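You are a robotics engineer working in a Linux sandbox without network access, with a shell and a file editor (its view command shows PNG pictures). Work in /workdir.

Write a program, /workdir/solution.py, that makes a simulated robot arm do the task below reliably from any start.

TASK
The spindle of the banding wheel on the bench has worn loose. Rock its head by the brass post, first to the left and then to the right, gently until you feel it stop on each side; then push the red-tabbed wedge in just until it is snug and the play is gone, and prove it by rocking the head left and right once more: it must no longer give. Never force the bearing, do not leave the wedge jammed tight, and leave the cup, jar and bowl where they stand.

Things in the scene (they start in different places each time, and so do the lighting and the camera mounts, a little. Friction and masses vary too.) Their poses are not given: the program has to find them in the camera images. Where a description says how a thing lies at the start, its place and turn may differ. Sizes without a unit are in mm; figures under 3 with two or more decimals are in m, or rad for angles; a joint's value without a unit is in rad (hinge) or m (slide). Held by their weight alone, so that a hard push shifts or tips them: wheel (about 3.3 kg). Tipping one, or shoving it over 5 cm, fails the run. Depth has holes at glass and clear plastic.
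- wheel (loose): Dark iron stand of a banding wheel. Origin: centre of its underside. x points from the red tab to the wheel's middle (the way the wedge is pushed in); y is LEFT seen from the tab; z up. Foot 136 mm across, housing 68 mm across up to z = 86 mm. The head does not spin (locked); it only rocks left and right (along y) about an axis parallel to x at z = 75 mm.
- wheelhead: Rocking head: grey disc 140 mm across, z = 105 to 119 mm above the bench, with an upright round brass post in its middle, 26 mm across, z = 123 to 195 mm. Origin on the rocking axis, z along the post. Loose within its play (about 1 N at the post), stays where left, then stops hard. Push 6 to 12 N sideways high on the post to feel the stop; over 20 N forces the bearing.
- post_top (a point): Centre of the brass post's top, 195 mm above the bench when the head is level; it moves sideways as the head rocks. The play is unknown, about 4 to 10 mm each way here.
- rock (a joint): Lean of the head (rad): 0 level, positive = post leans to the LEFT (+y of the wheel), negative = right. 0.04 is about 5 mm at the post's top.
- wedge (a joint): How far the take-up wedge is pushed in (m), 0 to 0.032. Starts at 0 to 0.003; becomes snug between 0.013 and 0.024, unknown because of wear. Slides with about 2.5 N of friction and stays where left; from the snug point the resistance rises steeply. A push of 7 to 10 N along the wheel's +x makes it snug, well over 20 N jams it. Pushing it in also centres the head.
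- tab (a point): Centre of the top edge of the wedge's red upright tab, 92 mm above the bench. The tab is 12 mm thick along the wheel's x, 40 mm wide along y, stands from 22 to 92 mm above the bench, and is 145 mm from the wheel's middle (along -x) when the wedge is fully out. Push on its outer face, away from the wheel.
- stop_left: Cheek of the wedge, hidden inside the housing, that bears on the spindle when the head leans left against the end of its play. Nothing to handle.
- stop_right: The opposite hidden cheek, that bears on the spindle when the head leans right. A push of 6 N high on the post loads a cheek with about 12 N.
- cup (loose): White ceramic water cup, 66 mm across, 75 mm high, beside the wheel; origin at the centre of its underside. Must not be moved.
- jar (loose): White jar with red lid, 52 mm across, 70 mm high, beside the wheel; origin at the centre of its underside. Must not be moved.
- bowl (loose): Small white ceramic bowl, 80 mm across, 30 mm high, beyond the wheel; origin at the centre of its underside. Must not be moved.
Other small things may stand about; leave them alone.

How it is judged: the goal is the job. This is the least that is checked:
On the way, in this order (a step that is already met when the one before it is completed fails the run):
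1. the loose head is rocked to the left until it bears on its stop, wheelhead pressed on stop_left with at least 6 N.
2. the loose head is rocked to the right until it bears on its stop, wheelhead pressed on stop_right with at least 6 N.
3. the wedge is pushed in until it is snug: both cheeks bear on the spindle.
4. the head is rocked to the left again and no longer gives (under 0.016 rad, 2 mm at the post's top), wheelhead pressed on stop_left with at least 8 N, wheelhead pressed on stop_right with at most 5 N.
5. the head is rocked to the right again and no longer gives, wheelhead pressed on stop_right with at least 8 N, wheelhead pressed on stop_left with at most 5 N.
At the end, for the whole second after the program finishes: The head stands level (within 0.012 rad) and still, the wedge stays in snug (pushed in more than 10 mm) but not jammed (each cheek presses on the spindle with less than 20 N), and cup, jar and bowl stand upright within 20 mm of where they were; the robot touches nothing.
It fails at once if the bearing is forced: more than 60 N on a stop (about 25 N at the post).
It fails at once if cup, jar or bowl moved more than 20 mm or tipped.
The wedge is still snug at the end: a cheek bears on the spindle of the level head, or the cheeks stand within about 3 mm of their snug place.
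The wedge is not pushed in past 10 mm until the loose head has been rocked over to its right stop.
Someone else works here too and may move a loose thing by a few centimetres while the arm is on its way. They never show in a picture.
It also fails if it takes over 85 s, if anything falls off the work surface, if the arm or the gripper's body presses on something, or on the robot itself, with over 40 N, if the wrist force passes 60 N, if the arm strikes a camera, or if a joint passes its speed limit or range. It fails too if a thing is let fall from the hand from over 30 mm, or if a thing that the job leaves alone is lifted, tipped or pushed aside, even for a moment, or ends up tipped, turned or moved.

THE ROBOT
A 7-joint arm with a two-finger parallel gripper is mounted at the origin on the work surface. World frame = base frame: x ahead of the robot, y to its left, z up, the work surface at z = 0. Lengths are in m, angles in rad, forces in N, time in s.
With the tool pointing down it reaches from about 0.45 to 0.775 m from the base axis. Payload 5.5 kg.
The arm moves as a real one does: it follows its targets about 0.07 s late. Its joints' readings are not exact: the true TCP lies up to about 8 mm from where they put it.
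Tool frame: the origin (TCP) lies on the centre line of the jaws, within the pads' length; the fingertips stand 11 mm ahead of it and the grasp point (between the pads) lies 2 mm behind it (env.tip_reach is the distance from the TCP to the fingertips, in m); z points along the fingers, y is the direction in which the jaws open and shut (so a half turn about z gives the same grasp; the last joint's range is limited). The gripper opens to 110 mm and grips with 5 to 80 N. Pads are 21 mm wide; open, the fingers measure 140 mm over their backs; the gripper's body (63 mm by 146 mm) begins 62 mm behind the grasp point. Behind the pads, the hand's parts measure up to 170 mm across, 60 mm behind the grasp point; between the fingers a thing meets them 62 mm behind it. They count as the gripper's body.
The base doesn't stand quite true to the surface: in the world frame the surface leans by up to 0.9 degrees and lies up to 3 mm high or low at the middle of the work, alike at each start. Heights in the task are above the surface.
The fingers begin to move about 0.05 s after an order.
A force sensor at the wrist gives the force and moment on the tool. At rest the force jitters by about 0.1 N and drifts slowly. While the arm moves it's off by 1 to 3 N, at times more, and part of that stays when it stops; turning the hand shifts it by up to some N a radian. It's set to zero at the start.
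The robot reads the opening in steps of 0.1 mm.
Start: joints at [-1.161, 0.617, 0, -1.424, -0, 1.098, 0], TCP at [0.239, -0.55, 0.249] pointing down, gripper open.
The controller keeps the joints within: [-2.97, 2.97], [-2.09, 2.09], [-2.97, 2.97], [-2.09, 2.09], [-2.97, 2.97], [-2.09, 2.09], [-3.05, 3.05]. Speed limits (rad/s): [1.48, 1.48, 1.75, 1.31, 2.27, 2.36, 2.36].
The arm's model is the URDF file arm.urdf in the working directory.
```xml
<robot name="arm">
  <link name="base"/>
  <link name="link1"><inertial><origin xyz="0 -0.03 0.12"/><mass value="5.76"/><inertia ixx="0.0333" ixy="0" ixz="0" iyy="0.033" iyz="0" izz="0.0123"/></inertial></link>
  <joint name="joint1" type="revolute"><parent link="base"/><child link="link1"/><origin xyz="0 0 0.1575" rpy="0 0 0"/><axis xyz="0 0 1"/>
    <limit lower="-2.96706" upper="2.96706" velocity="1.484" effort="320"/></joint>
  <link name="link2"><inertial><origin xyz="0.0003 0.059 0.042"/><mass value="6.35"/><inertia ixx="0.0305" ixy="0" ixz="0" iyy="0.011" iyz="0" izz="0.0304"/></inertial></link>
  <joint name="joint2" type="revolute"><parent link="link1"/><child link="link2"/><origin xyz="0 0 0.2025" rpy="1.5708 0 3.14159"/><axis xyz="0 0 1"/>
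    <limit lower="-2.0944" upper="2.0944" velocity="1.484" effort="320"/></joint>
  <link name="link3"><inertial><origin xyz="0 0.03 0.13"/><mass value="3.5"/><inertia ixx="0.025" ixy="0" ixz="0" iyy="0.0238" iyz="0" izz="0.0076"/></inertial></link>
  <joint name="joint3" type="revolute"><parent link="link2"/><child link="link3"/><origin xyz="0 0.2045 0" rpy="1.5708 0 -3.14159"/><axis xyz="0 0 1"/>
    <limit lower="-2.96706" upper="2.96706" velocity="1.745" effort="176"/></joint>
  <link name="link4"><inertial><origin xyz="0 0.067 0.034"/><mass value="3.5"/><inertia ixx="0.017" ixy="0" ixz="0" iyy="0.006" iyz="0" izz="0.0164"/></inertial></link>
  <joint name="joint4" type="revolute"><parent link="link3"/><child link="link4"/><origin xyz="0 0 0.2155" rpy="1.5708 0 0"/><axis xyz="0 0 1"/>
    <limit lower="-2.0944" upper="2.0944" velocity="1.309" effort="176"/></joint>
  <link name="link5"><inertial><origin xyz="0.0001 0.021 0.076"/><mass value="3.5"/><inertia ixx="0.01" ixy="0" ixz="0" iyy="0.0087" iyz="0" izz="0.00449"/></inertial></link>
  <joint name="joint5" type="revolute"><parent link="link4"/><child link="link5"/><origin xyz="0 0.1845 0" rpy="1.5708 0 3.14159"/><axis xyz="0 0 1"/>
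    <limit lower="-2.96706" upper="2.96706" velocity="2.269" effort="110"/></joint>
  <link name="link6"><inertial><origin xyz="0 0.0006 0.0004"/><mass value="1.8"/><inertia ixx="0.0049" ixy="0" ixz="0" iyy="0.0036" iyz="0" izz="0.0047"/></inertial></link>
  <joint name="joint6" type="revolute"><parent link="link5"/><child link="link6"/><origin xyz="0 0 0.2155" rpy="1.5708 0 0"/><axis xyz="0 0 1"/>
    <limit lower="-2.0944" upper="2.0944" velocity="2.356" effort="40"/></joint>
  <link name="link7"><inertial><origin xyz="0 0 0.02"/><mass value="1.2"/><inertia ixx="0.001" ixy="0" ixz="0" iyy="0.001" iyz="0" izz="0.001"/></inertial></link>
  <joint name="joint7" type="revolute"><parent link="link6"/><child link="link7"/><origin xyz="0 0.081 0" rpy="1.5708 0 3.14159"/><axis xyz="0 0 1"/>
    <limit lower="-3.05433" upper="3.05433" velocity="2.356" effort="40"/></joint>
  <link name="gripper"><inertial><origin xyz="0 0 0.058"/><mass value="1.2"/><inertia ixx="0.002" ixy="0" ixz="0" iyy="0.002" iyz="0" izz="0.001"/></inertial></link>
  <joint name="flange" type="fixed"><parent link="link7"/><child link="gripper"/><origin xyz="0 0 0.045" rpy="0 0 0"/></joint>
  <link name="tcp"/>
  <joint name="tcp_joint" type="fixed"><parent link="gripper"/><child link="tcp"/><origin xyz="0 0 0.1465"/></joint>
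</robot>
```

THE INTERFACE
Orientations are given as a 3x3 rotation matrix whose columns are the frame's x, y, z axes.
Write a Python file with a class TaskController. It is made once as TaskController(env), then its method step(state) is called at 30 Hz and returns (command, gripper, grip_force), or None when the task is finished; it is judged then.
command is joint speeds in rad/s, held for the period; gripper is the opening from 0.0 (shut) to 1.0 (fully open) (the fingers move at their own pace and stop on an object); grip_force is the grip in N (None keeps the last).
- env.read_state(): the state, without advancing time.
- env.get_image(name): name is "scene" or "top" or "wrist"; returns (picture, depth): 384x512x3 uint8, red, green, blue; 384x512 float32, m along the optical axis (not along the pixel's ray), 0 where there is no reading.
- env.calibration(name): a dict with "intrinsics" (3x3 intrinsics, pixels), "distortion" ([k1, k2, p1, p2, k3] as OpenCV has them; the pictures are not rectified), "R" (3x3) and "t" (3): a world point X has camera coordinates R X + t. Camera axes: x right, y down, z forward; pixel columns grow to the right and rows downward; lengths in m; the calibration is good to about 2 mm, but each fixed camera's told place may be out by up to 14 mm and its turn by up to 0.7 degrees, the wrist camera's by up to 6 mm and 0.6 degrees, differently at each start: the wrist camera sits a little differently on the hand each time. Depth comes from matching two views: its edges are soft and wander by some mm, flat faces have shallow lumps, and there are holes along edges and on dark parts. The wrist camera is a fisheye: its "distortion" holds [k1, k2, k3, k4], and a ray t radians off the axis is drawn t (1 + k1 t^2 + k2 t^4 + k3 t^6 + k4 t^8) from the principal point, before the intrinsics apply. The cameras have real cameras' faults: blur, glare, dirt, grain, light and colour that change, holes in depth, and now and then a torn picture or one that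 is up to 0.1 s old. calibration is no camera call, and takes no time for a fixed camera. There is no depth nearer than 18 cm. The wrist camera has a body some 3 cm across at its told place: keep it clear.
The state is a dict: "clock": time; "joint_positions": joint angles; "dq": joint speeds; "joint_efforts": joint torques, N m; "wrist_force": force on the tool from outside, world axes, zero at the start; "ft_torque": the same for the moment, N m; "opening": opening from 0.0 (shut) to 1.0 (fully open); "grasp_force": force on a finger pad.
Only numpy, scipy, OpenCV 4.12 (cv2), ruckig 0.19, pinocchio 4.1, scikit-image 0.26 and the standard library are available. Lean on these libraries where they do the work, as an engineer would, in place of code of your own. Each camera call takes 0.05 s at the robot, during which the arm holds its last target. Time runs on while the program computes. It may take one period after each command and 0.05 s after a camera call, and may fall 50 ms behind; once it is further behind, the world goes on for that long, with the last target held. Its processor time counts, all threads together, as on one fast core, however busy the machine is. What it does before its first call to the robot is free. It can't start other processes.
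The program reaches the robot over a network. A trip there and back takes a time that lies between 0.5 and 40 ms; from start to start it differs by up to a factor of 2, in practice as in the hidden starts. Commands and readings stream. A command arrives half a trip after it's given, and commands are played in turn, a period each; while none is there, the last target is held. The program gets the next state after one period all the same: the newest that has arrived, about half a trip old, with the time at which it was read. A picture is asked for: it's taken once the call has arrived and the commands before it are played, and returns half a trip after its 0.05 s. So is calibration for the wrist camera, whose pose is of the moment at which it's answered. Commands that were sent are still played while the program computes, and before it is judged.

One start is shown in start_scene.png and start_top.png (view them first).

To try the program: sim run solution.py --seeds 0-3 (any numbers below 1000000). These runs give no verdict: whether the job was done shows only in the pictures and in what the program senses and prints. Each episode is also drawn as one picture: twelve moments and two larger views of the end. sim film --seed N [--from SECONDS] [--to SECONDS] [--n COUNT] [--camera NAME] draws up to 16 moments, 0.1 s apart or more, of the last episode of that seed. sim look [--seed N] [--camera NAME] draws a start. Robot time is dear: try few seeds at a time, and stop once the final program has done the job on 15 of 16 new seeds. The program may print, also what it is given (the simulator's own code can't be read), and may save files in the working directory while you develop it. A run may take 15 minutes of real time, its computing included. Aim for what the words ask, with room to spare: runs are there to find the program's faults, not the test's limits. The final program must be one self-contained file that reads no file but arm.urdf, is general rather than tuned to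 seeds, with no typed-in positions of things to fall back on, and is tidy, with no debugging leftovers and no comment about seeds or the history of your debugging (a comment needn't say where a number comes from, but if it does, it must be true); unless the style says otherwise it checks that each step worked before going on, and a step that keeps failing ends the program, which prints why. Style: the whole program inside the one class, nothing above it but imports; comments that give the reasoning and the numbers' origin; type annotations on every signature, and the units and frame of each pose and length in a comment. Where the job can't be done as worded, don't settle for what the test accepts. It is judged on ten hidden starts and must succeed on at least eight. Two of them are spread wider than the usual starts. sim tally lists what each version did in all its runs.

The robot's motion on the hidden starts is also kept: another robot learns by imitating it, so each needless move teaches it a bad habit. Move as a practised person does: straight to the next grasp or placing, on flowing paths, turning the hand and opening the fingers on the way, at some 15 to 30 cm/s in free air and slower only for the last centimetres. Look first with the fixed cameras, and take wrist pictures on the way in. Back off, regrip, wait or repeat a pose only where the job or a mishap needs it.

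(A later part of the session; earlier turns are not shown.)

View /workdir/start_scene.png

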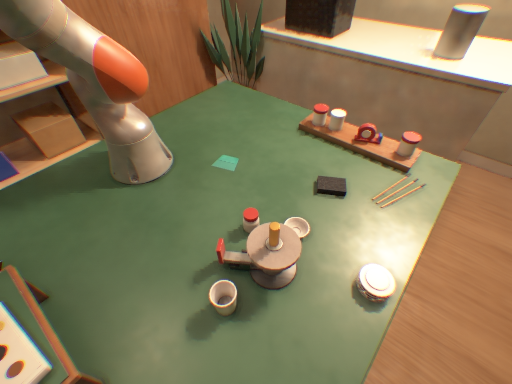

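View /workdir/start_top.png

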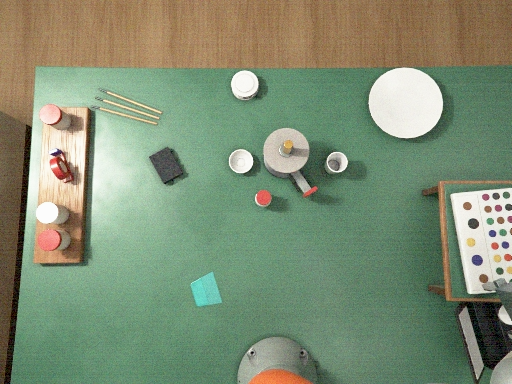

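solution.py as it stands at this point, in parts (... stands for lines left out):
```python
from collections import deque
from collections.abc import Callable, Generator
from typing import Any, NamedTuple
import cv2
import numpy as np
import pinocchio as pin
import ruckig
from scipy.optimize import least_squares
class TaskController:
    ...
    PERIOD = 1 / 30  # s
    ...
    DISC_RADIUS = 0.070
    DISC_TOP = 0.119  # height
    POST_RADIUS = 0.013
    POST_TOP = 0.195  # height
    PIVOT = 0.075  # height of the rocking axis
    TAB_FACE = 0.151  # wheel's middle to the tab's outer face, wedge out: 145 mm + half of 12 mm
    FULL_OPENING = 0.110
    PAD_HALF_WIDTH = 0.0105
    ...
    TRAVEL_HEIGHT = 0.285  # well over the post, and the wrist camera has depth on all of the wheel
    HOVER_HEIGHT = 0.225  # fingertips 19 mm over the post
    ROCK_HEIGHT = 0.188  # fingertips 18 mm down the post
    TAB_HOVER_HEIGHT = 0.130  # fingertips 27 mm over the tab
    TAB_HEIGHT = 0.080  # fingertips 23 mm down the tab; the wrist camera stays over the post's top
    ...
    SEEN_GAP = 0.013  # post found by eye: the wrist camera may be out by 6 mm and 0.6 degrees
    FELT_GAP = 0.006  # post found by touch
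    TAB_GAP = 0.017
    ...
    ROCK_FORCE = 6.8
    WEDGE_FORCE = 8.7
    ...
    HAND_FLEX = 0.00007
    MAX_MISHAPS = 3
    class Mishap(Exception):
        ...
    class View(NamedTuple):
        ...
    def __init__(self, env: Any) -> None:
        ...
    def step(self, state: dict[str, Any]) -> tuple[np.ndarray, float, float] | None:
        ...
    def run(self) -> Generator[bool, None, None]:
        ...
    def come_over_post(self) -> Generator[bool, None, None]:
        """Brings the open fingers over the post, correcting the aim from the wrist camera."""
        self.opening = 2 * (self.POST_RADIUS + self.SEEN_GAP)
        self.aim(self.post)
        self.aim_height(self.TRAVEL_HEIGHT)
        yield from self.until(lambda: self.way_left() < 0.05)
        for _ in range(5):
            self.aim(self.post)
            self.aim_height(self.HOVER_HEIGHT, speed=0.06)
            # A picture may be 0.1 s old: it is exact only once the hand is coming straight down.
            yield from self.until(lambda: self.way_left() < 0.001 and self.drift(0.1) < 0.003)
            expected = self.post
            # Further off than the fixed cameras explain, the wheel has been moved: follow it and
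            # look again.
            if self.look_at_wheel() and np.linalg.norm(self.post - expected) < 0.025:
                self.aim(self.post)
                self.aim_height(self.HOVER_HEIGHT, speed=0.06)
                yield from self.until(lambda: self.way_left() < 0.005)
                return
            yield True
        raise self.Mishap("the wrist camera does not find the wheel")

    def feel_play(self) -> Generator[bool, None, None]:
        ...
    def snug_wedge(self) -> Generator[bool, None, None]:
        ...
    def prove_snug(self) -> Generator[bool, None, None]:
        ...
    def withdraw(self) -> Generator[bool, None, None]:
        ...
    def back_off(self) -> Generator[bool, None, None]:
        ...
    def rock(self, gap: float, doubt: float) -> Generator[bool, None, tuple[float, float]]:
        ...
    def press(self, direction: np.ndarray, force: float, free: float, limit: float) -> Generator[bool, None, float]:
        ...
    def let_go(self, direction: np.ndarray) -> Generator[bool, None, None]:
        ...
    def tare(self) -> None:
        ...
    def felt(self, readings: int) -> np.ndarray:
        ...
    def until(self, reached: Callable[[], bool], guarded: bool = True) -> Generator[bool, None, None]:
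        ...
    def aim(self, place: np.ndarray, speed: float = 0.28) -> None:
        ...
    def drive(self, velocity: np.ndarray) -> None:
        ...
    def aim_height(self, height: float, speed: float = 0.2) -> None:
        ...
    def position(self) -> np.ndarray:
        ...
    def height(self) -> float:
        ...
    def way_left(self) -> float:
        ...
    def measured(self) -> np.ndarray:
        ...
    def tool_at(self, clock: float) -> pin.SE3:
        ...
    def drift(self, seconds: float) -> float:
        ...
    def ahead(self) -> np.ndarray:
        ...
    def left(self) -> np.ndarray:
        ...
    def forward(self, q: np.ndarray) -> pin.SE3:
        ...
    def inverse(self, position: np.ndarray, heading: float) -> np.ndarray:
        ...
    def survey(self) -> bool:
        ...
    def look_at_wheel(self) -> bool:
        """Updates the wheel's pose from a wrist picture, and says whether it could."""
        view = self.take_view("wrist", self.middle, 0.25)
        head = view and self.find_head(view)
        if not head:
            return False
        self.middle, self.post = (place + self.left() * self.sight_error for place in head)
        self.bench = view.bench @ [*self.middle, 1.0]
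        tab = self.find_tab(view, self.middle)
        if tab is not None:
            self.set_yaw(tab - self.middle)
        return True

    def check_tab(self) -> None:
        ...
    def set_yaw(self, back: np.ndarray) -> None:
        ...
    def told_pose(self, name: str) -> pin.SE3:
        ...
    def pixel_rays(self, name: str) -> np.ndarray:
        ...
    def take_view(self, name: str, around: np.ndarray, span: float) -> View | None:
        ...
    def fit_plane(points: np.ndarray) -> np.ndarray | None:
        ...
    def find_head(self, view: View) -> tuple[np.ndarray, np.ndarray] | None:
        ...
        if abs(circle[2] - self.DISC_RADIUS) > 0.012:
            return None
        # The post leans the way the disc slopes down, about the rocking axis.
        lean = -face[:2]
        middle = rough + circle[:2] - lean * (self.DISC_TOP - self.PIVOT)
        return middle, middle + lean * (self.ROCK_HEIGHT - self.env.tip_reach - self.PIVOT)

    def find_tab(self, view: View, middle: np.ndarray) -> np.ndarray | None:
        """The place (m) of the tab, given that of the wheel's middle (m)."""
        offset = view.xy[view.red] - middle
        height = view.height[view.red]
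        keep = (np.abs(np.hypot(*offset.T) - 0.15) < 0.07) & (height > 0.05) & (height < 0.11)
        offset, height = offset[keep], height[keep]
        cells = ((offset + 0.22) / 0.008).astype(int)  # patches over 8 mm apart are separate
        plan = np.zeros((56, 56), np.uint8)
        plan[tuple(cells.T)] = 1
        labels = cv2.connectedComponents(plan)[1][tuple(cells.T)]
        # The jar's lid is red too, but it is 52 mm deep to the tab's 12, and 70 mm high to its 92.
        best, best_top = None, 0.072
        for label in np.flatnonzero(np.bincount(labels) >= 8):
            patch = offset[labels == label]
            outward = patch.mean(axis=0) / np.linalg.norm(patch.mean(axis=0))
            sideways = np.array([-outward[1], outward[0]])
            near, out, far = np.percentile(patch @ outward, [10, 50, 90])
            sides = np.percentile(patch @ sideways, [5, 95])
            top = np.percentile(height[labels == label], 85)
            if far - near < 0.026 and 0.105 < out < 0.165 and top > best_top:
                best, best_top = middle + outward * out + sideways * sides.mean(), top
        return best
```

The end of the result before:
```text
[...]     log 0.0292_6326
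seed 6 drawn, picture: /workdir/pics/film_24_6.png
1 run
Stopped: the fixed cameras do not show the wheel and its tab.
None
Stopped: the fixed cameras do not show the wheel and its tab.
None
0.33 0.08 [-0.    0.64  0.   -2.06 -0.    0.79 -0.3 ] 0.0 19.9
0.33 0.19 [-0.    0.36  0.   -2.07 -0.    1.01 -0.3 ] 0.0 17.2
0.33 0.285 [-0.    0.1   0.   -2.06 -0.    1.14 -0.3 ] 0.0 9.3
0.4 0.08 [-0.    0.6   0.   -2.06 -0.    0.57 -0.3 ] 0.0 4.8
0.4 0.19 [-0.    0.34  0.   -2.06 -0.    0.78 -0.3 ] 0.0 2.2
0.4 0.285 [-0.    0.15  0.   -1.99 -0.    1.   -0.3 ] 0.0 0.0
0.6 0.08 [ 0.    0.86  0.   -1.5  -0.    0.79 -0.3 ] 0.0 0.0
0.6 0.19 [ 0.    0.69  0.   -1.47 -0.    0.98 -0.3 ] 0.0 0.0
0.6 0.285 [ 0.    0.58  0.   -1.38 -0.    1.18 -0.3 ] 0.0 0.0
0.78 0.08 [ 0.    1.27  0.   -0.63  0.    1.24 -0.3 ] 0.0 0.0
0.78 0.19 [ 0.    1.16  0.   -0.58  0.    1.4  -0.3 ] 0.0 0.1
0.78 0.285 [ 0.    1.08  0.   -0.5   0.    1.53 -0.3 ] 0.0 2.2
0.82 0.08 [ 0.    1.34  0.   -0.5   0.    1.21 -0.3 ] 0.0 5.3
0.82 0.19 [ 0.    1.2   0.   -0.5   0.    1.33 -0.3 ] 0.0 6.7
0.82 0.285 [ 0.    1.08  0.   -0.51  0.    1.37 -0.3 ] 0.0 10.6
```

```bash
cd /workdir; python - <<'E'
s=open('solution.py').read()
def rep(a,b):
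    global s
    assert s.count(a)==1,a
    s=s.replace(a,b)
rep("""        tab = self.find_tab(view, self.middle)
        if tab is not None:
            self.set_yaw""","""        # A tab half hidden by a finger would skew the yaw; seen whole it measures about 33 mm.
        tab = self.find_tab(view, self.middle, min_width=0.028)
        if tab is not None:
            self.set_yaw""")
rep("""middle: np.ndarray) -> np.ndarray | None:
        \"\"\"The place (m) of the tab, given that of the wheel's middle (m).\"\"\"""","""middle: np.ndarray, min_width: float = 0.0) -> np.ndarray | None:
        \"\"\"The place (m) of the tab around the wheel's middle (m), if min_width (m) of it shows.\"\"\"""")
rep("""            if far - near < 0.026 and 0.105 < out < 0.165 and top > best_top:
""","""            if far - near < 0.026 and np.ptp(sides) > min_width and 0.105 < out < 0.165 and top > best_top:
""")
rep("""            # Further off than the fixed cameras explain, the wheel has been moved: follow it and
            # look again.
            if self.look_at_wheel() and np.linalg.norm(self.post - expected) < 0.025:
                self.aim(self.post)
                self.aim_height(self.HOVER_HEIGHT, speed=0.06)
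                yield from self.until(lambda: self.way_left() < 0.005)
                return
            yield True
""","""            if self.look_at_wheel():
                shift = np.linalg.norm(self.post - expected)
                if shift < 0.025:  # m, about what the fixed cameras' mounts can explain
                    self.aim(self.post)
                    self.aim_height(self.HOVER_HEIGHT, speed=0.06)
                    yield from self.until(lambda: self.way_left() < 0.005)
                    return
                print(f"The post is {1000 * shift:.0f} mm from where it was; following it to look again.")
            yield True
""")
rep("""        self.aim(self.post)
        self.aim_height(self.TRAVEL_HEIGHT)
""","""        self.aim(self.post)
        self.aim_height(self.TRAVEL_HEIGHT)
""")
open('solution.py','w').write(s)
E
cat solution.py; awk 'length>112' solution.py
```

```text
from collections import deque
from collections.abc import Callable, Generator
from typing import Any, NamedTuple

import cv2
import numpy as np
import pinocchio as pin
import ruckig
from scipy.optimize import least_squares


class TaskController:
    """Rocks the banding wheel's loose head, snugs the wedge and proves that the play is gone.

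    The hand points down with its jaws along the wheel's y. The post stands free between the open
    fingers, so one pad rocks it left and the other right; the shut fingers' flank pushes the tab.
    The job is a generator that sets goals and yields once a period; step() moves towards them.

    Units are m, rad, N and s. "World" is the base frame, a "place" is a world (x, y), a "height"
    is measured up from the bench, and "ahead" and "left" are the wheel's +x and +y.
    """

    PERIOD = 1 / 30  # s

    # Sizes from the task's description, m.
    DISC_RADIUS = 0.070
    DISC_TOP = 0.119  # height
    POST_RADIUS = 0.013
    POST_TOP = 0.195  # height
    PIVOT = 0.075  # height of the rocking axis
    TAB_FACE = 0.151  # wheel's middle to the tab's outer face, wedge out: 145 mm + half of 12 mm
    FULL_OPENING = 0.110
    PAD_HALF_WIDTH = 0.0105

    # Heights of the TCP, m; the fingertips are 11 mm lower.
    TRAVEL_HEIGHT = 0.285  # well over the post, and the wrist camera has depth on all of the wheel
    HOVER_HEIGHT = 0.225  # fingertips 19 mm over the post
    ROCK_HEIGHT = 0.188  # fingertips 18 mm down the post
    TAB_HOVER_HEIGHT = 0.130  # fingertips 27 mm over the tab
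    TAB_HEIGHT = 0.080  # fingertips 23 mm down the tab; the wrist camera stays over the post's top

    # Room between finger and thing, m.
    SEEN_GAP = 0.013  # post found by eye: the wrist camera may be out by 6 mm and 0.6 degrees
    FELT_GAP = 0.006  # post found by touch
    TAB_GAP = 0.017

    # Forces at which a push stops, N; it peaks about 0.5 N higher. The post wants 6 to 12, but
    # about 12 tips the stand (3.3 kg, 68 mm foot radius, pushed 180 mm up). The wedge wants 7 to 10.
    ROCK_FORCE = 6.8
    WEDGE_FORCE = 8.7
    # Flex of arm and pad that the joints' readings miss, m/N: measured by comparing the readings
    # with the disc's lean in wrist pictures.
    HAND_FLEX = 0.00007

    MAX_MISHAPS = 3

    class Mishap(Exception):
        """A step did not work; the message says why."""

    class View(NamedTuple):
        """One picture as world points around a place."""

        xy: np.ndarray  # (n, 2) places, m
        height: np.ndarray  # (n,) over the bench, m
        red: np.ndarray  # (n,) whether the pixel is red
        bench: np.ndarray  # the bench's world z is bench @ (x, y, 1), m

    def __init__(self, env: Any) -> None:
        self.env = env
        self.model = pin.buildModelFromUrdf("arm.urdf")
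        self.data = self.model.createData()
        self.tcp = self.model.getFrameId("tcp")

        self.cameras = {name: env.calibration(name) for name in ("top", "scene", "wrist")}
        self.rays = {name: self.pixel_rays(name) for name in self.cameras}
        self.history = deque([env.read_state()], maxlen=12)  # the last 0.4 s of states
        self.q = np.array(self.history[-1]["joint_positions"])  # joint targets, rad
        start = self.forward(self.q)
        self.hand_eye = start.inverse() * self.told_pose("wrist")  # camera in the tool frame

        # The TCP's place and heading are planned apart from its world z, so that a rise or a
        # descent can overlap a level move and round the corner. The heading is the direction of
        # the tool's -x, the wrist camera's side.
        self.level, self.upright = ruckig.InputParameter(3), ruckig.InputParameter(1)
        self.planners = [(ruckig.Ruckig(n, self.PERIOD), goal, ruckig.OutputParameter(n))
                         for n, goal in ((3, self.level), (1, self.upright))]
        heading = np.arctan2(-start.rotation[1, 0], -start.rotation[0, 0])
        self.level.current_position = [*start.translation[:2], heading]
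        self.level.synchronization = ruckig.Synchronization.Phase
        self.level.max_acceleration, self.level.max_jerk = [0.7, 0.7, 3.0], [7.0, 7.0, 25.0]
        self.upright.current_position = [start.translation[2]]
        self.upright.max_acceleration, self.upright.max_jerk = [0.8], [7.0]
        self.opening = self.FULL_OPENING  # m

        # What is known of the wheel; the cameras fill it in and touch refines it.
        self.middle = np.zeros(2)  # place of the wheel's middle, m
        self.post = np.zeros(2)  # place of the post at the fingertips' height, m
        self.yaw = 0.0  # direction of the wheel's +x in the world, rad
        self.bench = 0.0  # world z of the bench under the wheel, m
        self.sight_error = 0.0  # how far left of its place in wrist pictures the wheel is felt, m
        self.zero = np.zeros(3)  # the force sensor's unloaded reading (world, N)

        self.job = self.run()

    def step(self, state: dict[str, Any]) -> tuple[np.ndarray, float, float] | None:
        self.history.append(state)
        if not next(self.job, False):
            return None
        for planner, goal, result in self.planners:
            planner.update(goal, result)
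            result.pass_to_input(goal)
        x, y, heading = self.level.current_position
        speeds = (self.inverse(np.array([x, y, *self.upright.current_position]), heading) - self.q) / self.PERIOD
        speeds /= max(1.0, np.max(np.abs(speeds) / (0.8 * self.model.velocityLimit)))
        self.q = self.q + speeds * self.PERIOD
        # A firm grip setting keeps the fingers from giving way when one of them pushes.
        return speeds, self.opening / self.FULL_OPENING, 40.0

    # ---------------------------------------------------------------- the job

    def run(self) -> Generator[bool, None, None]:
        if not any(self.survey() for _ in range(self.MAX_MISHAPS)):
            print("Stopped: the fixed cameras do not show the wheel and its tab.")
            return
        rocked = False
        for _ in range(1 + self.MAX_MISHAPS):
            try:
                yield from self.come_over_post()
                if not rocked:
                    yield from self.feel_play()
                    rocked = True
                yield from self.snug_wedge()
                yield from self.prove_snug()
            except self.Mishap as why:
                print(f"Mishap: {why}.")
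                yield from self.back_off()
            else:
                yield from self.withdraw()
                print("Done: the wedge is snug and the head no longer gives.")
                return
        print("Stopped: too many mishaps.")

    def come_over_post(self) -> Generator[bool, None, None]:
        """Brings the open fingers over the post, correcting the aim from the wrist camera."""
        self.opening = 2 * (self.POST_RADIUS + self.SEEN_GAP)
        self.aim(self.post)
        self.aim_height(self.TRAVEL_HEIGHT)
        yield from self.until(lambda: self.way_left() < 0.05)
        for _ in range(5):
            self.aim(self.post)
            self.aim_height(self.HOVER_HEIGHT, speed=0.06)
            # A picture may be 0.1 s old: it is exact only once the hand is coming straight down.
            yield from self.until(lambda: self.way_left() < 0.001 and self.drift(0.1) < 0.003)
            expected = self.post
            if self.look_at_wheel():
                shift = np.linalg.norm(self.post - expected)
                if shift < 0.025:  # m, about what the fixed cameras' mounts can explain
                    self.aim(self.post)
                    self.aim_height(self.HOVER_HEIGHT, speed=0.06)
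                    yield from self.until(lambda: self.way_left() < 0.005)
                    return
                print(f"The post is {1000 * shift:.0f} mm from where it was; following it to look again.")
            yield True
        raise self.Mishap("the wrist camera does not find the wheel")

    def feel_play(self) -> Generator[bool, None, None]:
        """Rocks the loose head to its left stop and then to its right stop."""
        self.aim_height(self.ROCK_HEIGHT, speed=0.08)
        yield from self.until(lambda: self.height() < self.ROCK_HEIGHT + 0.002)
        left_end, right_end = yield from self.rock(self.SEEN_GAP, doubt=0.009)
        travel = left_end - right_end
        if not 0.0 < travel < 0.035:
            raise self.Mishap(f"the stops were felt {1000 * travel:.0f} mm apart, which cannot be the play")
        print(f"Loose: the post moves {500 * travel:.1f} mm each way.")
        # The head is level halfway between its stops.
        self.sight_error = (left_end + right_end) / 2 - self.middle @ self.left()
        self.middle = self.middle + self.left() * self.sight_error
        self.post = self.middle - self.left() * travel / 2  # it stays where it was left

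    def snug_wedge(self) -> Generator[bool, None, None]:
        """Slides the fingers off the post, comes down behind the tab and pushes it home."""
        stand_off = self.TAB_FACE + self.PAD_HALF_WIDTH + self.TAB_GAP  # m, middle to TCP
        self.aim(self.middle - self.ahead() * stand_off, speed=0.22)
        yield from self.until(lambda: self.way_left() < stand_off - 0.06, guarded=False)
        self.opening = 0.002  # clear of the post now; all but shut, to push as one
        yield from self.until(lambda: self.way_left() < 0.06)  # the fingers are past the disc
        self.aim_height(self.TAB_HOVER_HEIGHT, speed=0.15)
        yield from self.until(lambda: self.way_left() < 0.001)
        self.check_tab()
        self.aim_height(self.TAB_HEIGHT, speed=0.15)
        yield from self.until(lambda: self.height() < self.TAB_HEIGHT + 0.003)
        # The wedge slides at least 10 mm before it is snug, which covers the camera's error.
        self.tare()
        end = yield from self.press(self.ahead(), self.WEDGE_FORCE,
                                    free=self.TAB_GAP, limit=self.TAB_GAP + 0.04)
        pushed = end - self.middle @ self.ahead() + stand_off - self.TAB_GAP
        if pushed < 0.003:
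            raise self.Mishap("the fingers met something hard before the wedge could be snug")
        print(f"Wedge: snug about {1000 * pushed:.0f} mm in.")
        self.post = self.middle  # the wedge has centred the head
        yield from self.let_go(self.ahead())

    def prove_snug(self) -> Generator[bool, None, None]:
        """Returns to the post, rocks it left and right and checks that it holds."""
        self.aim_height(self.ROCK_HEIGHT)
        yield from self.until(lambda: self.height() > self.TAB_HOVER_HEIGHT - 0.01, guarded=False)
        self.opening = 2 * (self.POST_RADIUS + self.FELT_GAP)
        self.aim(self.post, speed=0.2)
        yield from self.until(lambda: self.way_left() < 0.001)
        left_end, right_end = yield from self.rock(self.FELT_GAP, doubt=0.002)
        # Scaled from the fingertips to the post's top, where the task allows 2 mm.
        lever = (self.POST_TOP - self.PIVOT) / (self.ROCK_HEIGHT - self.env.tip_reach - self.PIVOT)
        give = lever * (left_end - right_end) / 2
        print(f"Proof: the post's top gives {1000 * give:.1f} mm each way.")
        if give > 0.002:
            raise self.Mishap("the head still gives")

    def withdraw(self) -> Generator[bool, None, None]:
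        """Lifts the fingers clear of the post."""
        self.aim_height(self.HOVER_HEIGHT + 0.01)
        yield from self.until(lambda: self.height() > self.HOVER_HEIGHT + 0.0099, guarded=False)

    def back_off(self) -> Generator[bool, None, None]:
        """Gives way to whatever the fingers bear on, and rises until they clear the post."""
        pushed = self.felt(2)[:2]
        self.aim(self.measured()[:2] + 0.006 * pushed / max(np.linalg.norm(pushed), 3.0))
        self.aim_height(self.TRAVEL_HEIGHT, speed=0.15)
        yield from self.until(lambda: self.way_left() < 0.001 and self.height() > self.HOVER_HEIGHT + 0.03,
                              guarded=False)

    # ---------------------------------------------------------------- touch

    def rock(self, gap: float, doubt: float) -> Generator[bool, None, tuple[float, float]]:
        """Presses the post left, then right, and returns where its axis stood each time.

        gap (m) is the room on each side of the post, and doubt (m) how well that is known.
        The results are world distances along the wheel's +y, m.
        """
        self.tare()
        left_end = yield from self.press(self.left(), self.ROCK_FORCE, free=gap - doubt, limit=gap + 0.03)
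        # Having felt one side, the hand knows that the whole gap is free on the way back.
        right_end = yield from self.press(-self.left(), self.ROCK_FORCE, free=2 * gap, limit=2 * gap + 0.035)
        yield from self.let_go(-self.left())
        return left_end - gap, gap - right_end

    def press(self, direction: np.ndarray, force: float, free: float, limit: float) -> Generator[bool, None, float]:
        """Pushes along a level world direction until it feels the force (N), and holds it briefly.

        The first `free` m are known to hold no stop; none within `limit` m is a mishap. Returns
        the TCP's world distance along the direction under load, m.
        """
        start = self.position()[:2]
        while True:
            load = -self.felt(2)[:2] @ direction
            gone = (self.position()[:2] - start) @ direction
            if load >= force:
                break
            if gone > limit:
                raise self.Mishap("a push met no stop")
            # The stops measure 3 to 4 N/mm and the arm answers about 0.1 s late. Slowing by
            # 1.3 mm/s a newton, down to a creep, keeps the overshoot under about 1 N.
            feeling = np.clip(0.0013 * (force + 1.0 - load), 0.0015, 0.012)
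            crossing = np.clip((free - gone) / 0.16, 0.0, 0.07)
            self.drive(direction * max(feeling, crossing))
            yield True
        self.drive(np.zeros(2))
        for _ in range(9):  # 0.3 s, to feel that it holds
            yield True
        return float((self.measured() + self.HAND_FLEX * self.felt(4))[:2] @ direction)

    def let_go(self, direction: np.ndarray) -> Generator[bool, None, None]:
        """Eases off a push along the world direction, so that the next move drags nothing along."""
        self.aim(self.position()[:2] - 0.007 * direction)  # m; the load has bent things by about 3 mm
        yield from self.until(lambda: self.way_left() < 0.002, guarded=False)

    def tare(self) -> None:
        """Takes the last 0.4 s as unloaded; turning the hand shifts the reading by many newtons."""
        self.zero = np.median([state["wrist_force"] for state in self.history], axis=0)

    def felt(self, readings: int) -> np.ndarray:
        """The force on the tool (world, N), as the mean of the newest readings."""
        return np.mean([state["wrist_force"] for state in list(self.history)[-readings:]], axis=0) - self.zero

    # ---------------------------------------------------------------- motion

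    def until(self, reached: Callable[[], bool], guarded: bool = True) -> Generator[bool, None, None]:
        """Moves on until the condition holds. If guarded, a touch on the way is a mishap."""
        while not reached():
            if guarded:
                # Free moves shake the wrist's reading by several newtons, but not the pads'.
                self.tare()
                if self.history[-1]["grasp_force"] > 1.5 or np.linalg.norm(self.felt(3)) > 12.0:
                    raise self.Mishap("the hand touched something on its way")
            yield True

    def aim(self, place: np.ndarray, speed: float = 0.28) -> None:
        """Heads for a place (m) at up to the speed (m/s), turning into line with the wheel."""
        way = np.abs(place - self.position()[:2])
        share = np.maximum(way / max(np.linalg.norm(way), 1e-9), 0.3)  # limits are set axis by axis
        self.level.control_interface = ruckig.ControlInterface.Position
        self.level.target_position = [*place, self.yaw]
        self.level.target_velocity = [0.0, 0.0, 0.0]
        self.level.max_velocity = [*(speed * share), 1.2]

    def drive(self, velocity: np.ndarray) -> None:
        """Moves at a level world velocity (m/s)."""
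        self.level.control_interface = ruckig.ControlInterface.Velocity
        self.level.target_velocity = [*velocity, 0.0]

    def aim_height(self, height: float, speed: float = 0.2) -> None:
        """Heads for a TCP height (m) at up to the speed (m/s)."""
        self.upright.target_position = [self.bench + height]
        self.upright.max_velocity = [speed]

    def position(self) -> np.ndarray:
        """The commanded TCP (world, m)."""
        return self.forward(self.q).translation

    def height(self) -> float:
        """The commanded TCP's height, m."""
        return self.position()[2] - self.bench

    def way_left(self) -> float:
        """Level distance from the commanded TCP to the place aimed at, m."""
        return float(np.linalg.norm(self.level.target_position[:2] - self.position()[:2]))

    def measured(self) -> np.ndarray:
        """The TCP by the joints' newest readings (world, m)."""
        return self.forward(self.history[-1]["joint_positions"]).translation

    def tool_at(self, clock: float) -> pin.SE3:
        """The tool's world pose at a recent time (s), by the joints' readings."""
        clocks = [state["clock"] for state in self.history]
        joints = np.array([state["joint_positions"] for state in self.history])
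        return self.forward(np.array([np.interp(clock, clocks, joint) for joint in joints.T]))

    def drift(self, seconds: float) -> float:
        """Level distance the TCP has covered in the last seconds, m."""
        earlier = self.tool_at(self.history[-1]["clock"] - seconds).translation
        return float(np.linalg.norm((self.measured() - earlier)[:2]))

    def ahead(self) -> np.ndarray:
        """The wheel's +x as a world (x, y) unit vector."""
        return np.array([np.cos(self.yaw), np.sin(self.yaw)])

    def left(self) -> np.ndarray:
        """The wheel's +y as a world (x, y) unit vector."""
        return np.array([-np.sin(self.yaw), np.cos(self.yaw)])

    def forward(self, q: np.ndarray) -> pin.SE3:
        """The tool's world pose for joint angles (rad)."""
        pin.framesForwardKinematics(self.model, self.data, q)
        return self.data.oMf[self.tcp].copy()

    def inverse(self, position: np.ndarray, heading: float) -> np.ndarray:
        """Joint angles (rad) near the present ones for a TCP (world, m) and heading (rad)."""
        # By the URDF the shoulder is 0.36 m up and the wrist 0.2725 m behind the TCP. The two are
        # 0.423 m apart with the elbow 0.03 rad short of its limit, and 0.795 m with it bent 0.5 rad.
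        # The hand leans, out or in, just enough to stay within that span (eased in over 4 mm).
        radius = np.hypot(*position[:2])
        rise = position[2] + 0.2725 - 0.36
        nearest, furthest = np.sqrt(np.array([0.423, 0.795])**2 - rise**2)
        too_near, too_far = 0.004 * np.logaddexp(0.0, np.array([nearest - radius, radius - furthest]) / 0.004)
        lean = np.arcsin((too_near - too_far) / 0.2725)
        axis = np.array([-position[1], position[0], 0.0]) / radius
        goal = pin.SE3(pin.exp3(lean * axis) @ pin.rpy.rpyToMatrix(0.0, np.pi, heading), position)
        q = self.q.copy()
        used = [0, 1, 3, 4, 5, 6]  # joint 3 stays put, which keeps the elbow up
        for _ in range(3):
            error = pin.log6(self.forward(q).actInv(goal)).vector
            jacobian = pin.computeFrameJacobian(self.model, self.data, q, self.tcp)[:, used]
            q[used] += np.linalg.solve(jacobian.T @ jacobian + 1e-6 * np.eye(6), jacobian.T @ error)
        return np.clip(q, self.model.lowerPositionLimit + 0.015, self.model.upperPositionLimit - 0.015)

    # ---------------------------------------------------------------- sight

    def survey(self) -> bool:
        """Finds the wheel with the fixed cameras, and says whether it did."""
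        middles, backs = [], []
        for name in ("top", "scene"):
            # A square of 1 m, centred 0.6 m ahead of the base, covers the arm's reach.
            view = self.take_view(name, np.array([0.6, 0.0]), 0.5)
            head = view and self.find_head(view)
            if head:
                middles.append(head[0])
                tab = self.find_tab(view, head[0])
                if tab is not None:
                    backs.append(tab - head[0])
        if not backs:
            return False
        # The two mounts err independently, so their mean is the better guess at the place.
        self.middle = self.post = np.mean(middles, axis=0)
        self.set_yaw(backs[0])
        return True

    def look_at_wheel(self) -> bool:
        """Updates the wheel's pose from a wrist picture, and says whether it could."""
        view = self.take_view("wrist", self.middle, 0.25)
        head = view and self.find_head(view)
        if not head:
            return False
        self.middle, self.post = (place + self.left() * self.sight_error for place in head)
        self.bench = view.bench @ [*self.middle, 1.0]
        # A tab half hidden by a finger would skew the yaw; seen whole it measures about 33 mm.
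        tab = self.find_tab(view, self.middle, min_width=0.028)
        if tab is not None:
            self.set_yaw(tab - self.middle)
        return True

    def check_tab(self) -> None:
        """Makes sure, before the fingers go down behind it, that the tab is where it should be."""
        for _ in range(3):
            view = self.take_view("wrist", self.middle, 0.3)
            tab = view and self.find_tab(view, self.middle)
            if tab is not None:
                back = tab - self.middle
                # The wedge may already be part of the way in, but not further out than its end.
                if abs(back @ self.left()) < 0.015 and -back @ self.ahead() < self.TAB_FACE + 0.006:
                    return
        raise self.Mishap("the tab is not where it was")

    def set_yaw(self, back: np.ndarray) -> None:
        """Takes the yaw from the world vector (m) from the wheel's middle to the tab."""
        # Within half a turn of the wheel's bearing from the base, for the last joint's range.
        bearing = np.arctan2(self.middle[1], self.middle[0])
        self.yaw = bearing + (np.arctan2(-back[1], -back[0]) - bearing + np.pi) % (2 * np.pi) - np.pi

    def told_pose(self, name: str) -> pin.SE3:
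        """A camera's world pose by its calibration at the start."""
        return pin.SE3(self.cameras[name]["R"], self.cameras[name]["t"]).inverse()

    def pixel_rays(self, name: str) -> np.ndarray:
        """Each pixel's ray, row by row, in the camera's frame and scaled to a depth of 1."""
        pixels = np.dstack(np.meshgrid(np.arange(512.0), np.arange(384.0))).reshape(-1, 1, 2)
        undistort = cv2.fisheye.undistortPoints if name == "wrist" else cv2.undistortPoints
        flat = undistort(pixels, self.cameras[name]["intrinsics"], self.cameras[name]["distortion"])
        return np.c_[flat[:, 0], np.ones(len(flat))].astype(np.float32)

    def take_view(self, name: str, around: np.ndarray, span: float) -> View | None:
        """Takes a picture and keeps what lies within span (m) of a place (m), if it shows the bench."""
        picture, depth = self.env.get_image(name)
        if name == "wrist":
            self.history.append(self.env.read_state())
            # The picture is from the beginning of the call's 0.05 s.
            pose = self.tool_at(self.history[-1]["clock"] - 0.05) * self.hand_eye
        else:
            pose = self.told_pose(name)
        seen = np.flatnonzero(depth > 0)
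        points = (self.rays[name][seen] * depth.ravel()[seen, None]) @ pose.rotation.T + pose.translation
        near = (np.abs(points - [*around, 0.1]) < [span, span, 0.16]).all(axis=1)
        points, colours = points[near], picture.reshape(-1, 3)[seen[near]].astype(np.float32)
        # Heights count from the bench as this camera sees it, which cancels its mount's error.
        bench = self.fit_plane(points[np.abs(points[:, 2]) < 0.04][::10])
        if bench is None:
            return None
        height = points[:, 2] - points[:, :2] @ bench[:2] - bench[2]
        red = colours[:, 0] > 1.3 * np.maximum(colours[:, 1], colours[:, 2])
        return self.View(points[:, :2], height, red, bench)

    @staticmethod
    def fit_plane(points: np.ndarray) -> np.ndarray | None:
        """The nearly level plane z = plane @ (x, y, 1) that holds most of the points (m)."""
        if len(points) < 100:
            return None
        design = np.c_[points[:, :2], np.ones(len(points))]
        plane = np.array([0.0, 0.0, np.median(points[:, 2])])
        for band in (0.015, 0.008, 0.005, 0.004):  # m, narrowing to the depth's noise
            on = np.abs(design @ plane - points[:, 2]) < band
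            plane = np.linalg.lstsq(design[on], points[on, 2], rcond=None)[0]
        return plane

    def find_head(self, view: View) -> tuple[np.ndarray, np.ndarray] | None:
        """The places (m) of the wheel's middle and of the post at the fingertips' height."""
        # Roughly: in a plan of what is at the disc's height, a full circle with nothing around it.
        at_disc = np.abs(view.height - self.DISC_TOP) < 0.013
        points = np.c_[view.xy[at_disc], view.height[at_disc]]
        if len(points) < 300:
            return None
        cell = 0.004  # m, a little more than a fixed camera's pixel on the disc
        corner = points[:, :2].min(axis=0)
        cells = ((points[:, :2] - corner) / cell).astype(int)
        plan = np.zeros(cells.max(axis=0) + 1, np.uint8)
        plan[tuple(cells.T)] = 1
        plan = cv2.morphologyEx(plan, cv2.MORPH_CLOSE, np.ones((3, 3), np.uint8))
        radius = cell * np.hypot(*np.mgrid[-24:25, -24:25])
        inside, ring = radius < self.DISC_RADIUS, (radius >= self.DISC_RADIUS) & (radius < 0.095)
        score = cv2.filter2D(plan, cv2.CV_32F, inside / inside.sum() - ring / ring.sum(),
                             borderType=cv2.BORDER_CONSTANT)
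        # Only the wheel has a post standing in the middle of such a circle.
        tall = ((view.xy[(view.height > 0.14) & (view.height < 0.21)] - corner) / cell).astype(int)
        posts = np.zeros_like(plan)
        posts[tuple(tall[((tall >= 0) & (tall < plan.shape)).all(axis=1)].T)] = 1
        score *= cv2.dilate(posts, np.ones((13, 13), np.uint8))
        if score.max() < 0.55:  # a whole disc would score 1; the post and the fingers hide some
            return None
        rough = corner + cell * (np.array(np.unravel_index(score.argmax(), score.shape)) + 0.5)

        # Finely: the disc's plane, and a circle through the outermost point on it in each sector.
        points -= [*rough, 0.0]
        radius = np.hypot(points[:, 0], points[:, 1])
        face = self.fit_plane(points[(radius > 0.03) & (radius < 0.06)])
        if face is None:
            return None
        on = (np.abs(points[:, :2] @ face[:2] + face[2] - points[:, 2]) < 0.004) & (radius < 0.085)
        sector = (np.degrees(np.arctan2(points[on, 1], points[on, 0])) // 10).astype(int) % 36
        reach = np.zeros(36)
        np.maximum.at(reach, sector, radius[on])
        angle = np.radians(10 * np.arange(36) + 5)
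        rim = (reach[:, None] * np.c_[np.cos(angle), np.sin(angle)])[reach > 0.055]
        if len(rim) < 18:
            return None
        circle = least_squares(lambda c: np.hypot(*(rim - c[:2]).T) - c[2], [0.0, 0.0, self.DISC_RADIUS],
                               loss="cauchy", f_scale=0.002, max_nfev=12).x
        if abs(circle[2] - self.DISC_RADIUS) > 0.012:
            return None
        # The post leans the way the disc slopes down, about the rocking axis.
        lean = -face[:2]
        middle = rough + circle[:2] - lean * (self.DISC_TOP - self.PIVOT)
        return middle, middle + lean * (self.ROCK_HEIGHT - self.env.tip_reach - self.PIVOT)

    def find_tab(self, view: View, middle: np.ndarray, min_width: float = 0.0) -> np.ndarray | None:
        """The place (m) of the tab around the wheel's middle (m), if min_width (m) of it shows."""
        offset = view.xy[view.red] - middle
        height = view.height[view.red]
        keep = (np.abs(np.hypot(*offset.T) - 0.15) < 0.07) & (height > 0.05) & (height < 0.11)
        offset, height = offset[keep], height[keep]
        cells = ((offset + 0.22) / 0.008).astype(int)  # patches over 8 mm apart are separate
        plan = np.zeros((56, 56), np.uint8)
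        plan[tuple(cells.T)] = 1
        labels = cv2.connectedComponents(plan)[1][tuple(cells.T)]
        # The jar's lid is red too, but it is 52 mm deep to the tab's 12, and 70 mm high to its 92.
        best, best_top = None, 0.072
        for label in np.flatnonzero(np.bincount(labels) >= 8):
            patch = offset[labels == label]
            outward = patch.mean(axis=0) / np.linalg.norm(patch.mean(axis=0))
            sideways = np.array([-outward[1], outward[0]])
            near, out, far = np.percentile(patch @ outward, [10, 50, 90])
            sides = np.percentile(patch @ sideways, [5, 95])
            top = np.percentile(height[labels == label], 85)
            if far - near < 0.026 and np.ptp(sides) > min_width and 0.105 < out < 0.165 and top > best_top:
                best, best_top = middle + outward * out + sideways * sides.mean(), top
        return best
        speeds = (self.inverse(np.array([x, y, *self.upright.current_position]), heading) - self.q) / self.PERIOD
    def press(self, direction: np.ndarray, force: float, free: float, limit: float) -> Generator[bool, None, float]:
```

```bash
cd /workdir; python - <<'E'
s=open('solution.py').read()
def rep(a,b):
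    global s
    assert s.count(a)==1,a
    s=s.replace(a,b)
rep("""        speeds = (self.inverse(np.array([x, y, *self.upright.current_position]), heading) - self.q) / self.PERIOD
""","""        position = np.array([x, y, *self.upright.current_position])  # planned TCP (world, m)
        speeds = (self.inverse(position, heading) - self.q) / self.PERIOD
        # All joints slow together if one would pass 80 % of its speed limit.
""")
rep("force: float, free: float, limit: float) -> Gen","force: float, free: float,\n              limit: float) -> Gen")
rep("which cancels its mount's error.","so its mount's error drops out.")
rep("    TAB_GAP = 0.017\n","    TAB_GAP = 0.017  # behind the tab, which is also found by eye\n")
rep("""        # The wedge slides at least 10 mm before it is snug, which covers the camera's error.
        self.tare()
""","""        self.tare()
        # The wedge slides at least 10 mm before it is snug, which covers the camera's error.
""")
rep("""    def run(self) -> Generator[bool, None, None]:
""","""    def run(self) -> Generator[bool, None, None]:
        \"\"\"The whole job. After a mishap it looks again and takes up where it must.\"\"\"
""")
rep("""float, float] | None:
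        self.history""","""float, float] | None:
        \"\"\"Advances the job by a period: joint speeds (rad/s), opening (0 to 1) and grip (N).\"\"\"
        self.history""")
open('solution.py','w').write(s)
E
sim run solution.py --seeds 100-107
```

```text
seed 100: ran (22.23 s, 0.07 s of it while the program computed)
  peaks (forces smoothed over 0.04 s; joint_speed as a share of its limit): {'wrist_N': 10.73, 'joint_speed': 0.64}
  printed:
    Loose: the post moves 8.2 mm each way.
    Wedge: snug about 24 mm in.
    Proof: the post's top gives 1.5 mm each way.
    Done: the wedge is snug and the head no longer gives.
seed 101: ran (20.63 s, 0.07 s of it while the program computed)
  peaks (forces smoothed over 0.04 s; joint_speed as a share of its limit): {'wrist_N': 10.59, 'joint_speed': 0.52}
  printed:
    Loose: the post moves 6.2 mm each way.
    Wedge: snug about 19 mm in.
    Proof: the post's top gives 1.4 mm each way.
    Done: the wedge is snug and the head no longer gives.
seed 102: ran (21.13 s, 0.07 s of it while the program computed)
  peaks (forces smoothed over 0.04 s; joint_speed as a share of its limit): {'wrist_N': 10.22, 'joint_speed': 0.47}
  printed:
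    Loose: the post moves 7.1 mm each way.
    Wedge: snug about 18 mm in.
    Proof: the post's top gives 1.2 mm each way.
    Done: the wedge is snug and the head no longer gives.
seed 103: ran (23.33 s, 0.07 s of it while the program computed)
  peaks (forces smoothed over 0.04 s; joint_speed as a share of its limit): {'wrist_N': 10.03, 'joint_speed': 0.45}
  printed:
    Loose: the post moves 9.5 mm each way.
    Wedge: snug about 27 mm in.
    Proof: the post's top gives 1.4 mm each way.
    Done: the wedge is snug and the head no longer gives.
seed 104: ran (22.56 s, 0.05 s of it while the program computed)
  peaks (forces smoothed over 0.04 s; joint_speed as a share of its limit): {'wrist_N': 12.34, 'joint_speed': 0.54}
  printed:
    Loose: the post moves 9.4 mm each way.
    Wedge: snug about 26 mm in.
    Proof: the post's top gives 1.4 mm each way.
    Done: the wedge is snug and the head no longer gives.
seed 105: ran (22.05 s, 0.05 s of it while the program computed)
  peaks (forces smoothed over 0.04 s; joint_speed as a share of its limit): {'wrist_N': 11.16, 'joint_speed': 0.59}
  printed:
    Loose: the post moves 7.5 mm each way.
    Wedge: snug about 16 mm in.
    Proof: the post's top gives 1.4 mm each way.
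    Done: the wedge is snug and the head no longer gives.
seed 106: ran (21.22 s, 0.05 s of it while the program computed)
  peaks (forces smoothed over 0.04 s; joint_speed as a share of its limit): {'wrist_N': 10.98, 'joint_speed': 0.59}
  printed:
    Loose: the post moves 7.5 mm each way.
    Wedge: snug about 17 mm in.
    Proof: the post's top gives 1.5 mm each way.
    Done: the wedge is snug and the head no longer gives.
seed 107: ran (20.33 s, 0.06 s of it while the program computed)
  peaks (forces smoothed over 0.04 s; joint_speed as a share of its limit): {'wrist_N': 10.29, 'joint_speed': 0.43}
  printed:
    Loose: the post moves 6.2 mm each way.
    Wedge: snug about 16 mm in.
    Proof: the post's top gives 1.2 mm each way.
    Done: the wedge is snug and the head no longer gives.
seed 100 drawn, picture: /workdir/pics/film_32_100.png
seed 101 drawn, picture: /workdir/pics/film_32_101.png
seed 102 drawn, picture: /workdir/pics/film_32_102.png
seed 103 drawn, picture: /workdir/pics/film_32_103.png
seed 104 drawn, picture: /workdir/pics/film_32_104.png
seed 105 drawn, picture: /workdir/pics/film_32_105.png
seed 106 drawn, picture: /workdir/pics/film_32_106.png
seed 107 drawn, picture: /workdir/pics/film_32_107.png
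8 run
```

```bash
cd /workdir; sim run solution.py --seeds 108-115; python - <<'E'
import cv2,glob,numpy as np
T=[]
for s in range(100,116):
    im=cv2.imread(glob.glob(f'pics/film_*_{s}.png')[0])
    T.append(np.hstack([im[60:210,80:260],im[510:660,980:1160],cv2.resize(im[830:980,215:395],(180,150))]))
cv2.imwrite('e.png',np.vstack([np.hstack(T[i:i+3]) if i<15 else np.hstack([T[15],0*T[0],0*T[0]]) for i in range(0,16,3)]))
E
```

View /workdir/e.png

```text
seed 108: ran (21.78 s, 0.05 s of it while the program computed)
  peaks (forces smoothed over 0.04 s; joint_speed as a share of its limit): {'wrist_N': 10.71, 'joint_speed': 0.7}
  printed:
    Loose: the post moves 6.2 mm each way.
    Wedge: snug about 22 mm in.
    Proof: the post's top gives 1.4 mm each way.
    Done: the wedge is snug and the head no longer gives.
seed 109: ran (21.46 s, 0.06 s of it while the program computed)
  peaks (forces smoothed over 0.04 s; joint_speed as a share of its limit): {'wrist_N': 11.07, 'joint_speed': 0.54}
  printed:
    Loose: the post moves 6.8 mm each way.
    Wedge: snug about 16 mm in.
    Proof: the post's top gives 1.3 mm each way.
    Done: the wedge is snug and the head no longer gives.
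seed 110: ran (22.08 s, 0.05 s of it while the program computed)
  peaks (forces smoothed over 0.04 s; joint_speed as a share of its limit): {'wrist_N': 10.12, 'joint_speed': 0.51}
  printed:
    Loose: the post moves 8.6 mm each way.
    Wedge: snug about 24 mm in.
    Proof: the post's top gives 1.5 mm each way.
    Done: the wedge is snug and the head no longer gives.
seed 111: ran (20.75 s, 0.05 s of it while the program computed)
  peaks (forces smoothed over 0.04 s; joint_speed as a share of its limit): {'wrist_N': 9.74, 'joint_speed': 0.43}
  printed:
    Loose: the post moves 7.8 mm each way.
    Wedge: snug about 21 mm in.
    Proof: the post's top gives 1.4 mm each way.
    Done: the wedge is snug and the head no longer gives.
seed 112: ran (21.82 s, 0.05 s of it while the program computed)
  peaks (forces smoothed over 0.04 s; joint_speed as a share of its limit): {'wrist_N': 10.53, 'joint_speed': 0.51}
  printed:
    Loose: the post moves 7.9 mm each way.
    Wedge: snug about 21 mm in.
    Proof: the post's top gives 1.3 mm each way.
    Done: the wedge is snug and the head no longer gives.
seed 113: ran (20.55 s, 0.05 s of it while the program computed)
  peaks (forces smoothed over 0.04 s; joint_speed as a share of its limit): {'wrist_N': 10.09, 'joint_speed': 0.44}
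  printed:
    Loose: the post moves 7.0 mm each way.
    Wedge: snug about 12 mm in.
    Proof: the post's top gives 1.3 mm each way.
    Done: the wedge is snug and the head no longer gives.
seed 114: ran (20.16 s, 0.05 s of it while the program computed)
  peaks (forces smoothed over 0.04 s; joint_speed as a share of its limit): {'wrist_N': 10.67, 'joint_speed': 0.37}
  printed:
    Loose: the post moves 6.9 mm each way.
    Wedge: snug about 19 mm in.
    Proof: the post's top gives 1.2 mm each way.
    Done: the wedge is snug and the head no longer gives.
seed 115: ran (20.47 s, 0.07 s of it while the program computed)
  peaks (forces smoothed over 0.04 s; joint_speed as a share of its limit): {'wrist_N': 11.46, 'joint_speed': 0.47}
  printed:
    Loose: the post moves 6.2 mm each way.
    Wedge: snug about 14 mm in.
    Proof: the post's top gives 1.2 mm each way.
    Done: the wedge is snug and the head no longer gives.
seed 108 drawn, picture: /workdir/pics/film_40_108.png
seed 109 drawn, picture: /workdir/pics/film_40_109.png
seed 110 drawn, picture: /workdir/pics/film_40_110.png
seed 111 drawn, picture: /workdir/pics/film_40_111.png
seed 112 drawn, picture: /workdir/pics/film_40_112.png
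seed 113 drawn, picture: /workdir/pics/film_40_113.png
seed 114 drawn, picture: /workdir/pics/film_40_114.png
seed 115 drawn, picture: /workdir/pics/film_40_115.png
8 run
```

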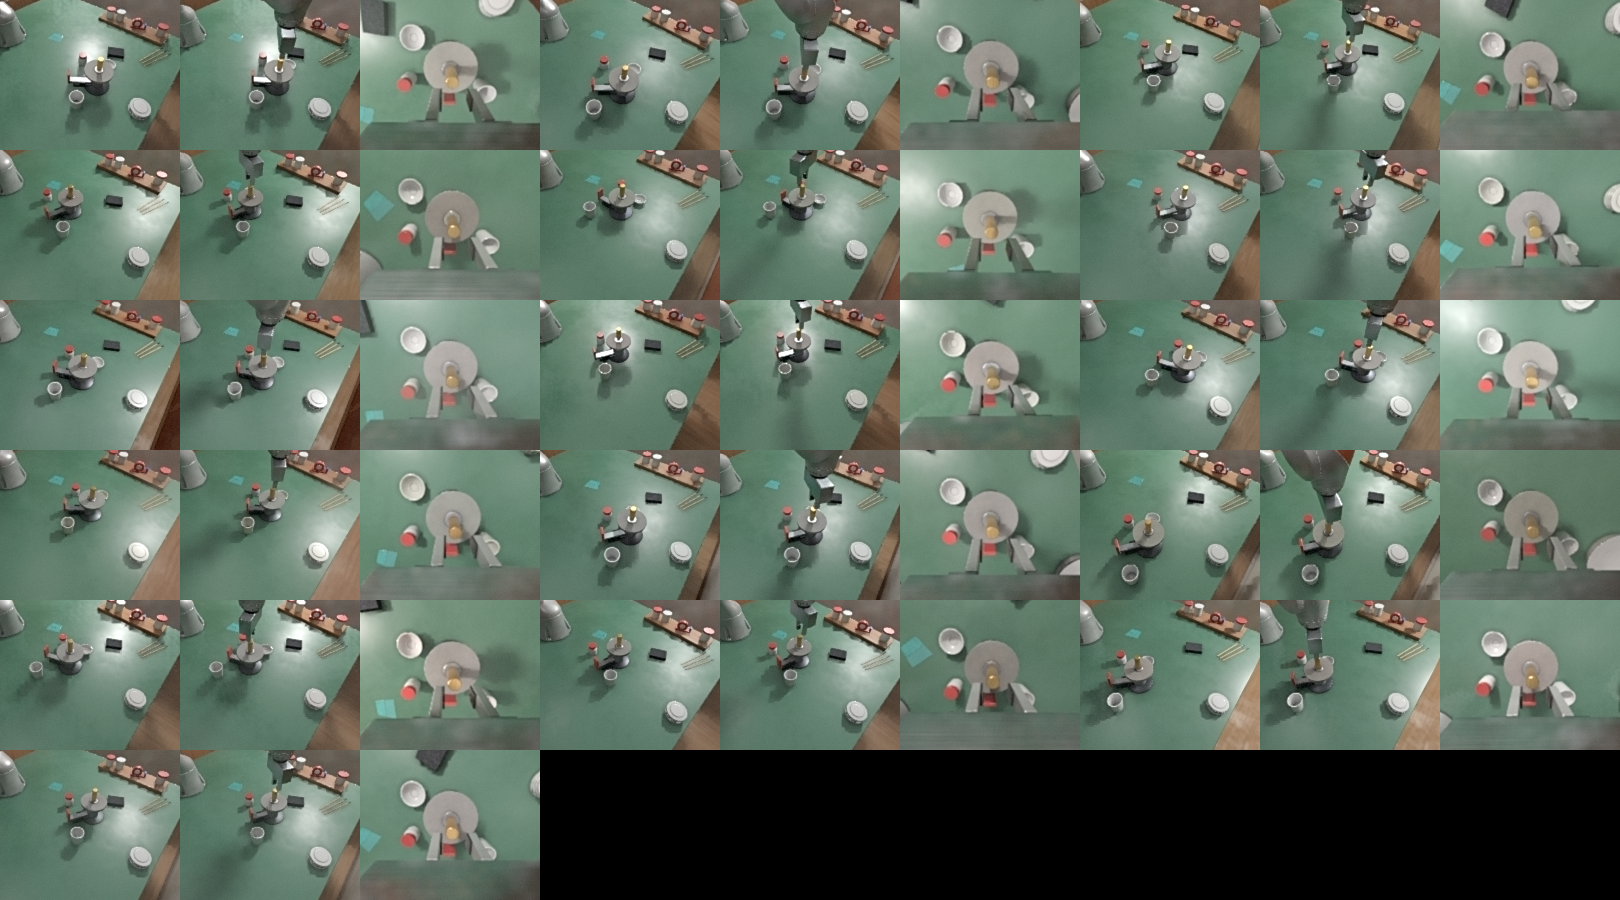

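```bash
cd /workdir; rm -rf data __pycache__ probe.py v.py v2.py v3.py a.py chk.py plot.py off.py hook*.py dev*.py m_*.png z.png w.png h.png p.png e.png; sim tally; ls
```

```text
version 1, probe.py: 8 runs, on seeds 0-7; peak wrist force 0 N, highest fall 0 mm, largest shift of a thing to be left alone 0 mm
version 2, dev.py: 2 runs, on seeds 0-1; peak wrist force 6 N, highest fall 0 mm, largest shift of a thing to be left alone 0 mm
version 3, dev.py: 2 runs, on seeds 0-1; peak wrist force 27 N, highest fall 0 mm, largest shift of a thing to be left alone 0 mm
version 4, dev.py: 3 runs, on seeds 0-2; peak wrist force 12 N, highest fall 0 mm, largest shift of a thing to be left alone 0 mm
version 5, dev2.py: 2 runs, on seeds 3-4; peak wrist force 11 N, highest fall 0 mm, largest shift of a thing to be left alone 0 mm
version 6, dev.py: 6 runs, on seeds 4-9; peak wrist force 12 N, highest fall 0 mm, largest shift of a thing to be left alone 0 mm
version 7, dev3.py: 1 runs, on seeds 6; peak wrist force 10 N, highest fall 0 mm, largest shift of a thing to be left alone 0 mm
version 8, solution.py as it stands: 16 runs, on seeds 100-115; peak wrist force 12 N, highest fall 0 mm, largest shift of a thing to be left alone 0 mm
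arm.urdf
pics
solution.py
start_scene.png
start_top.png
```

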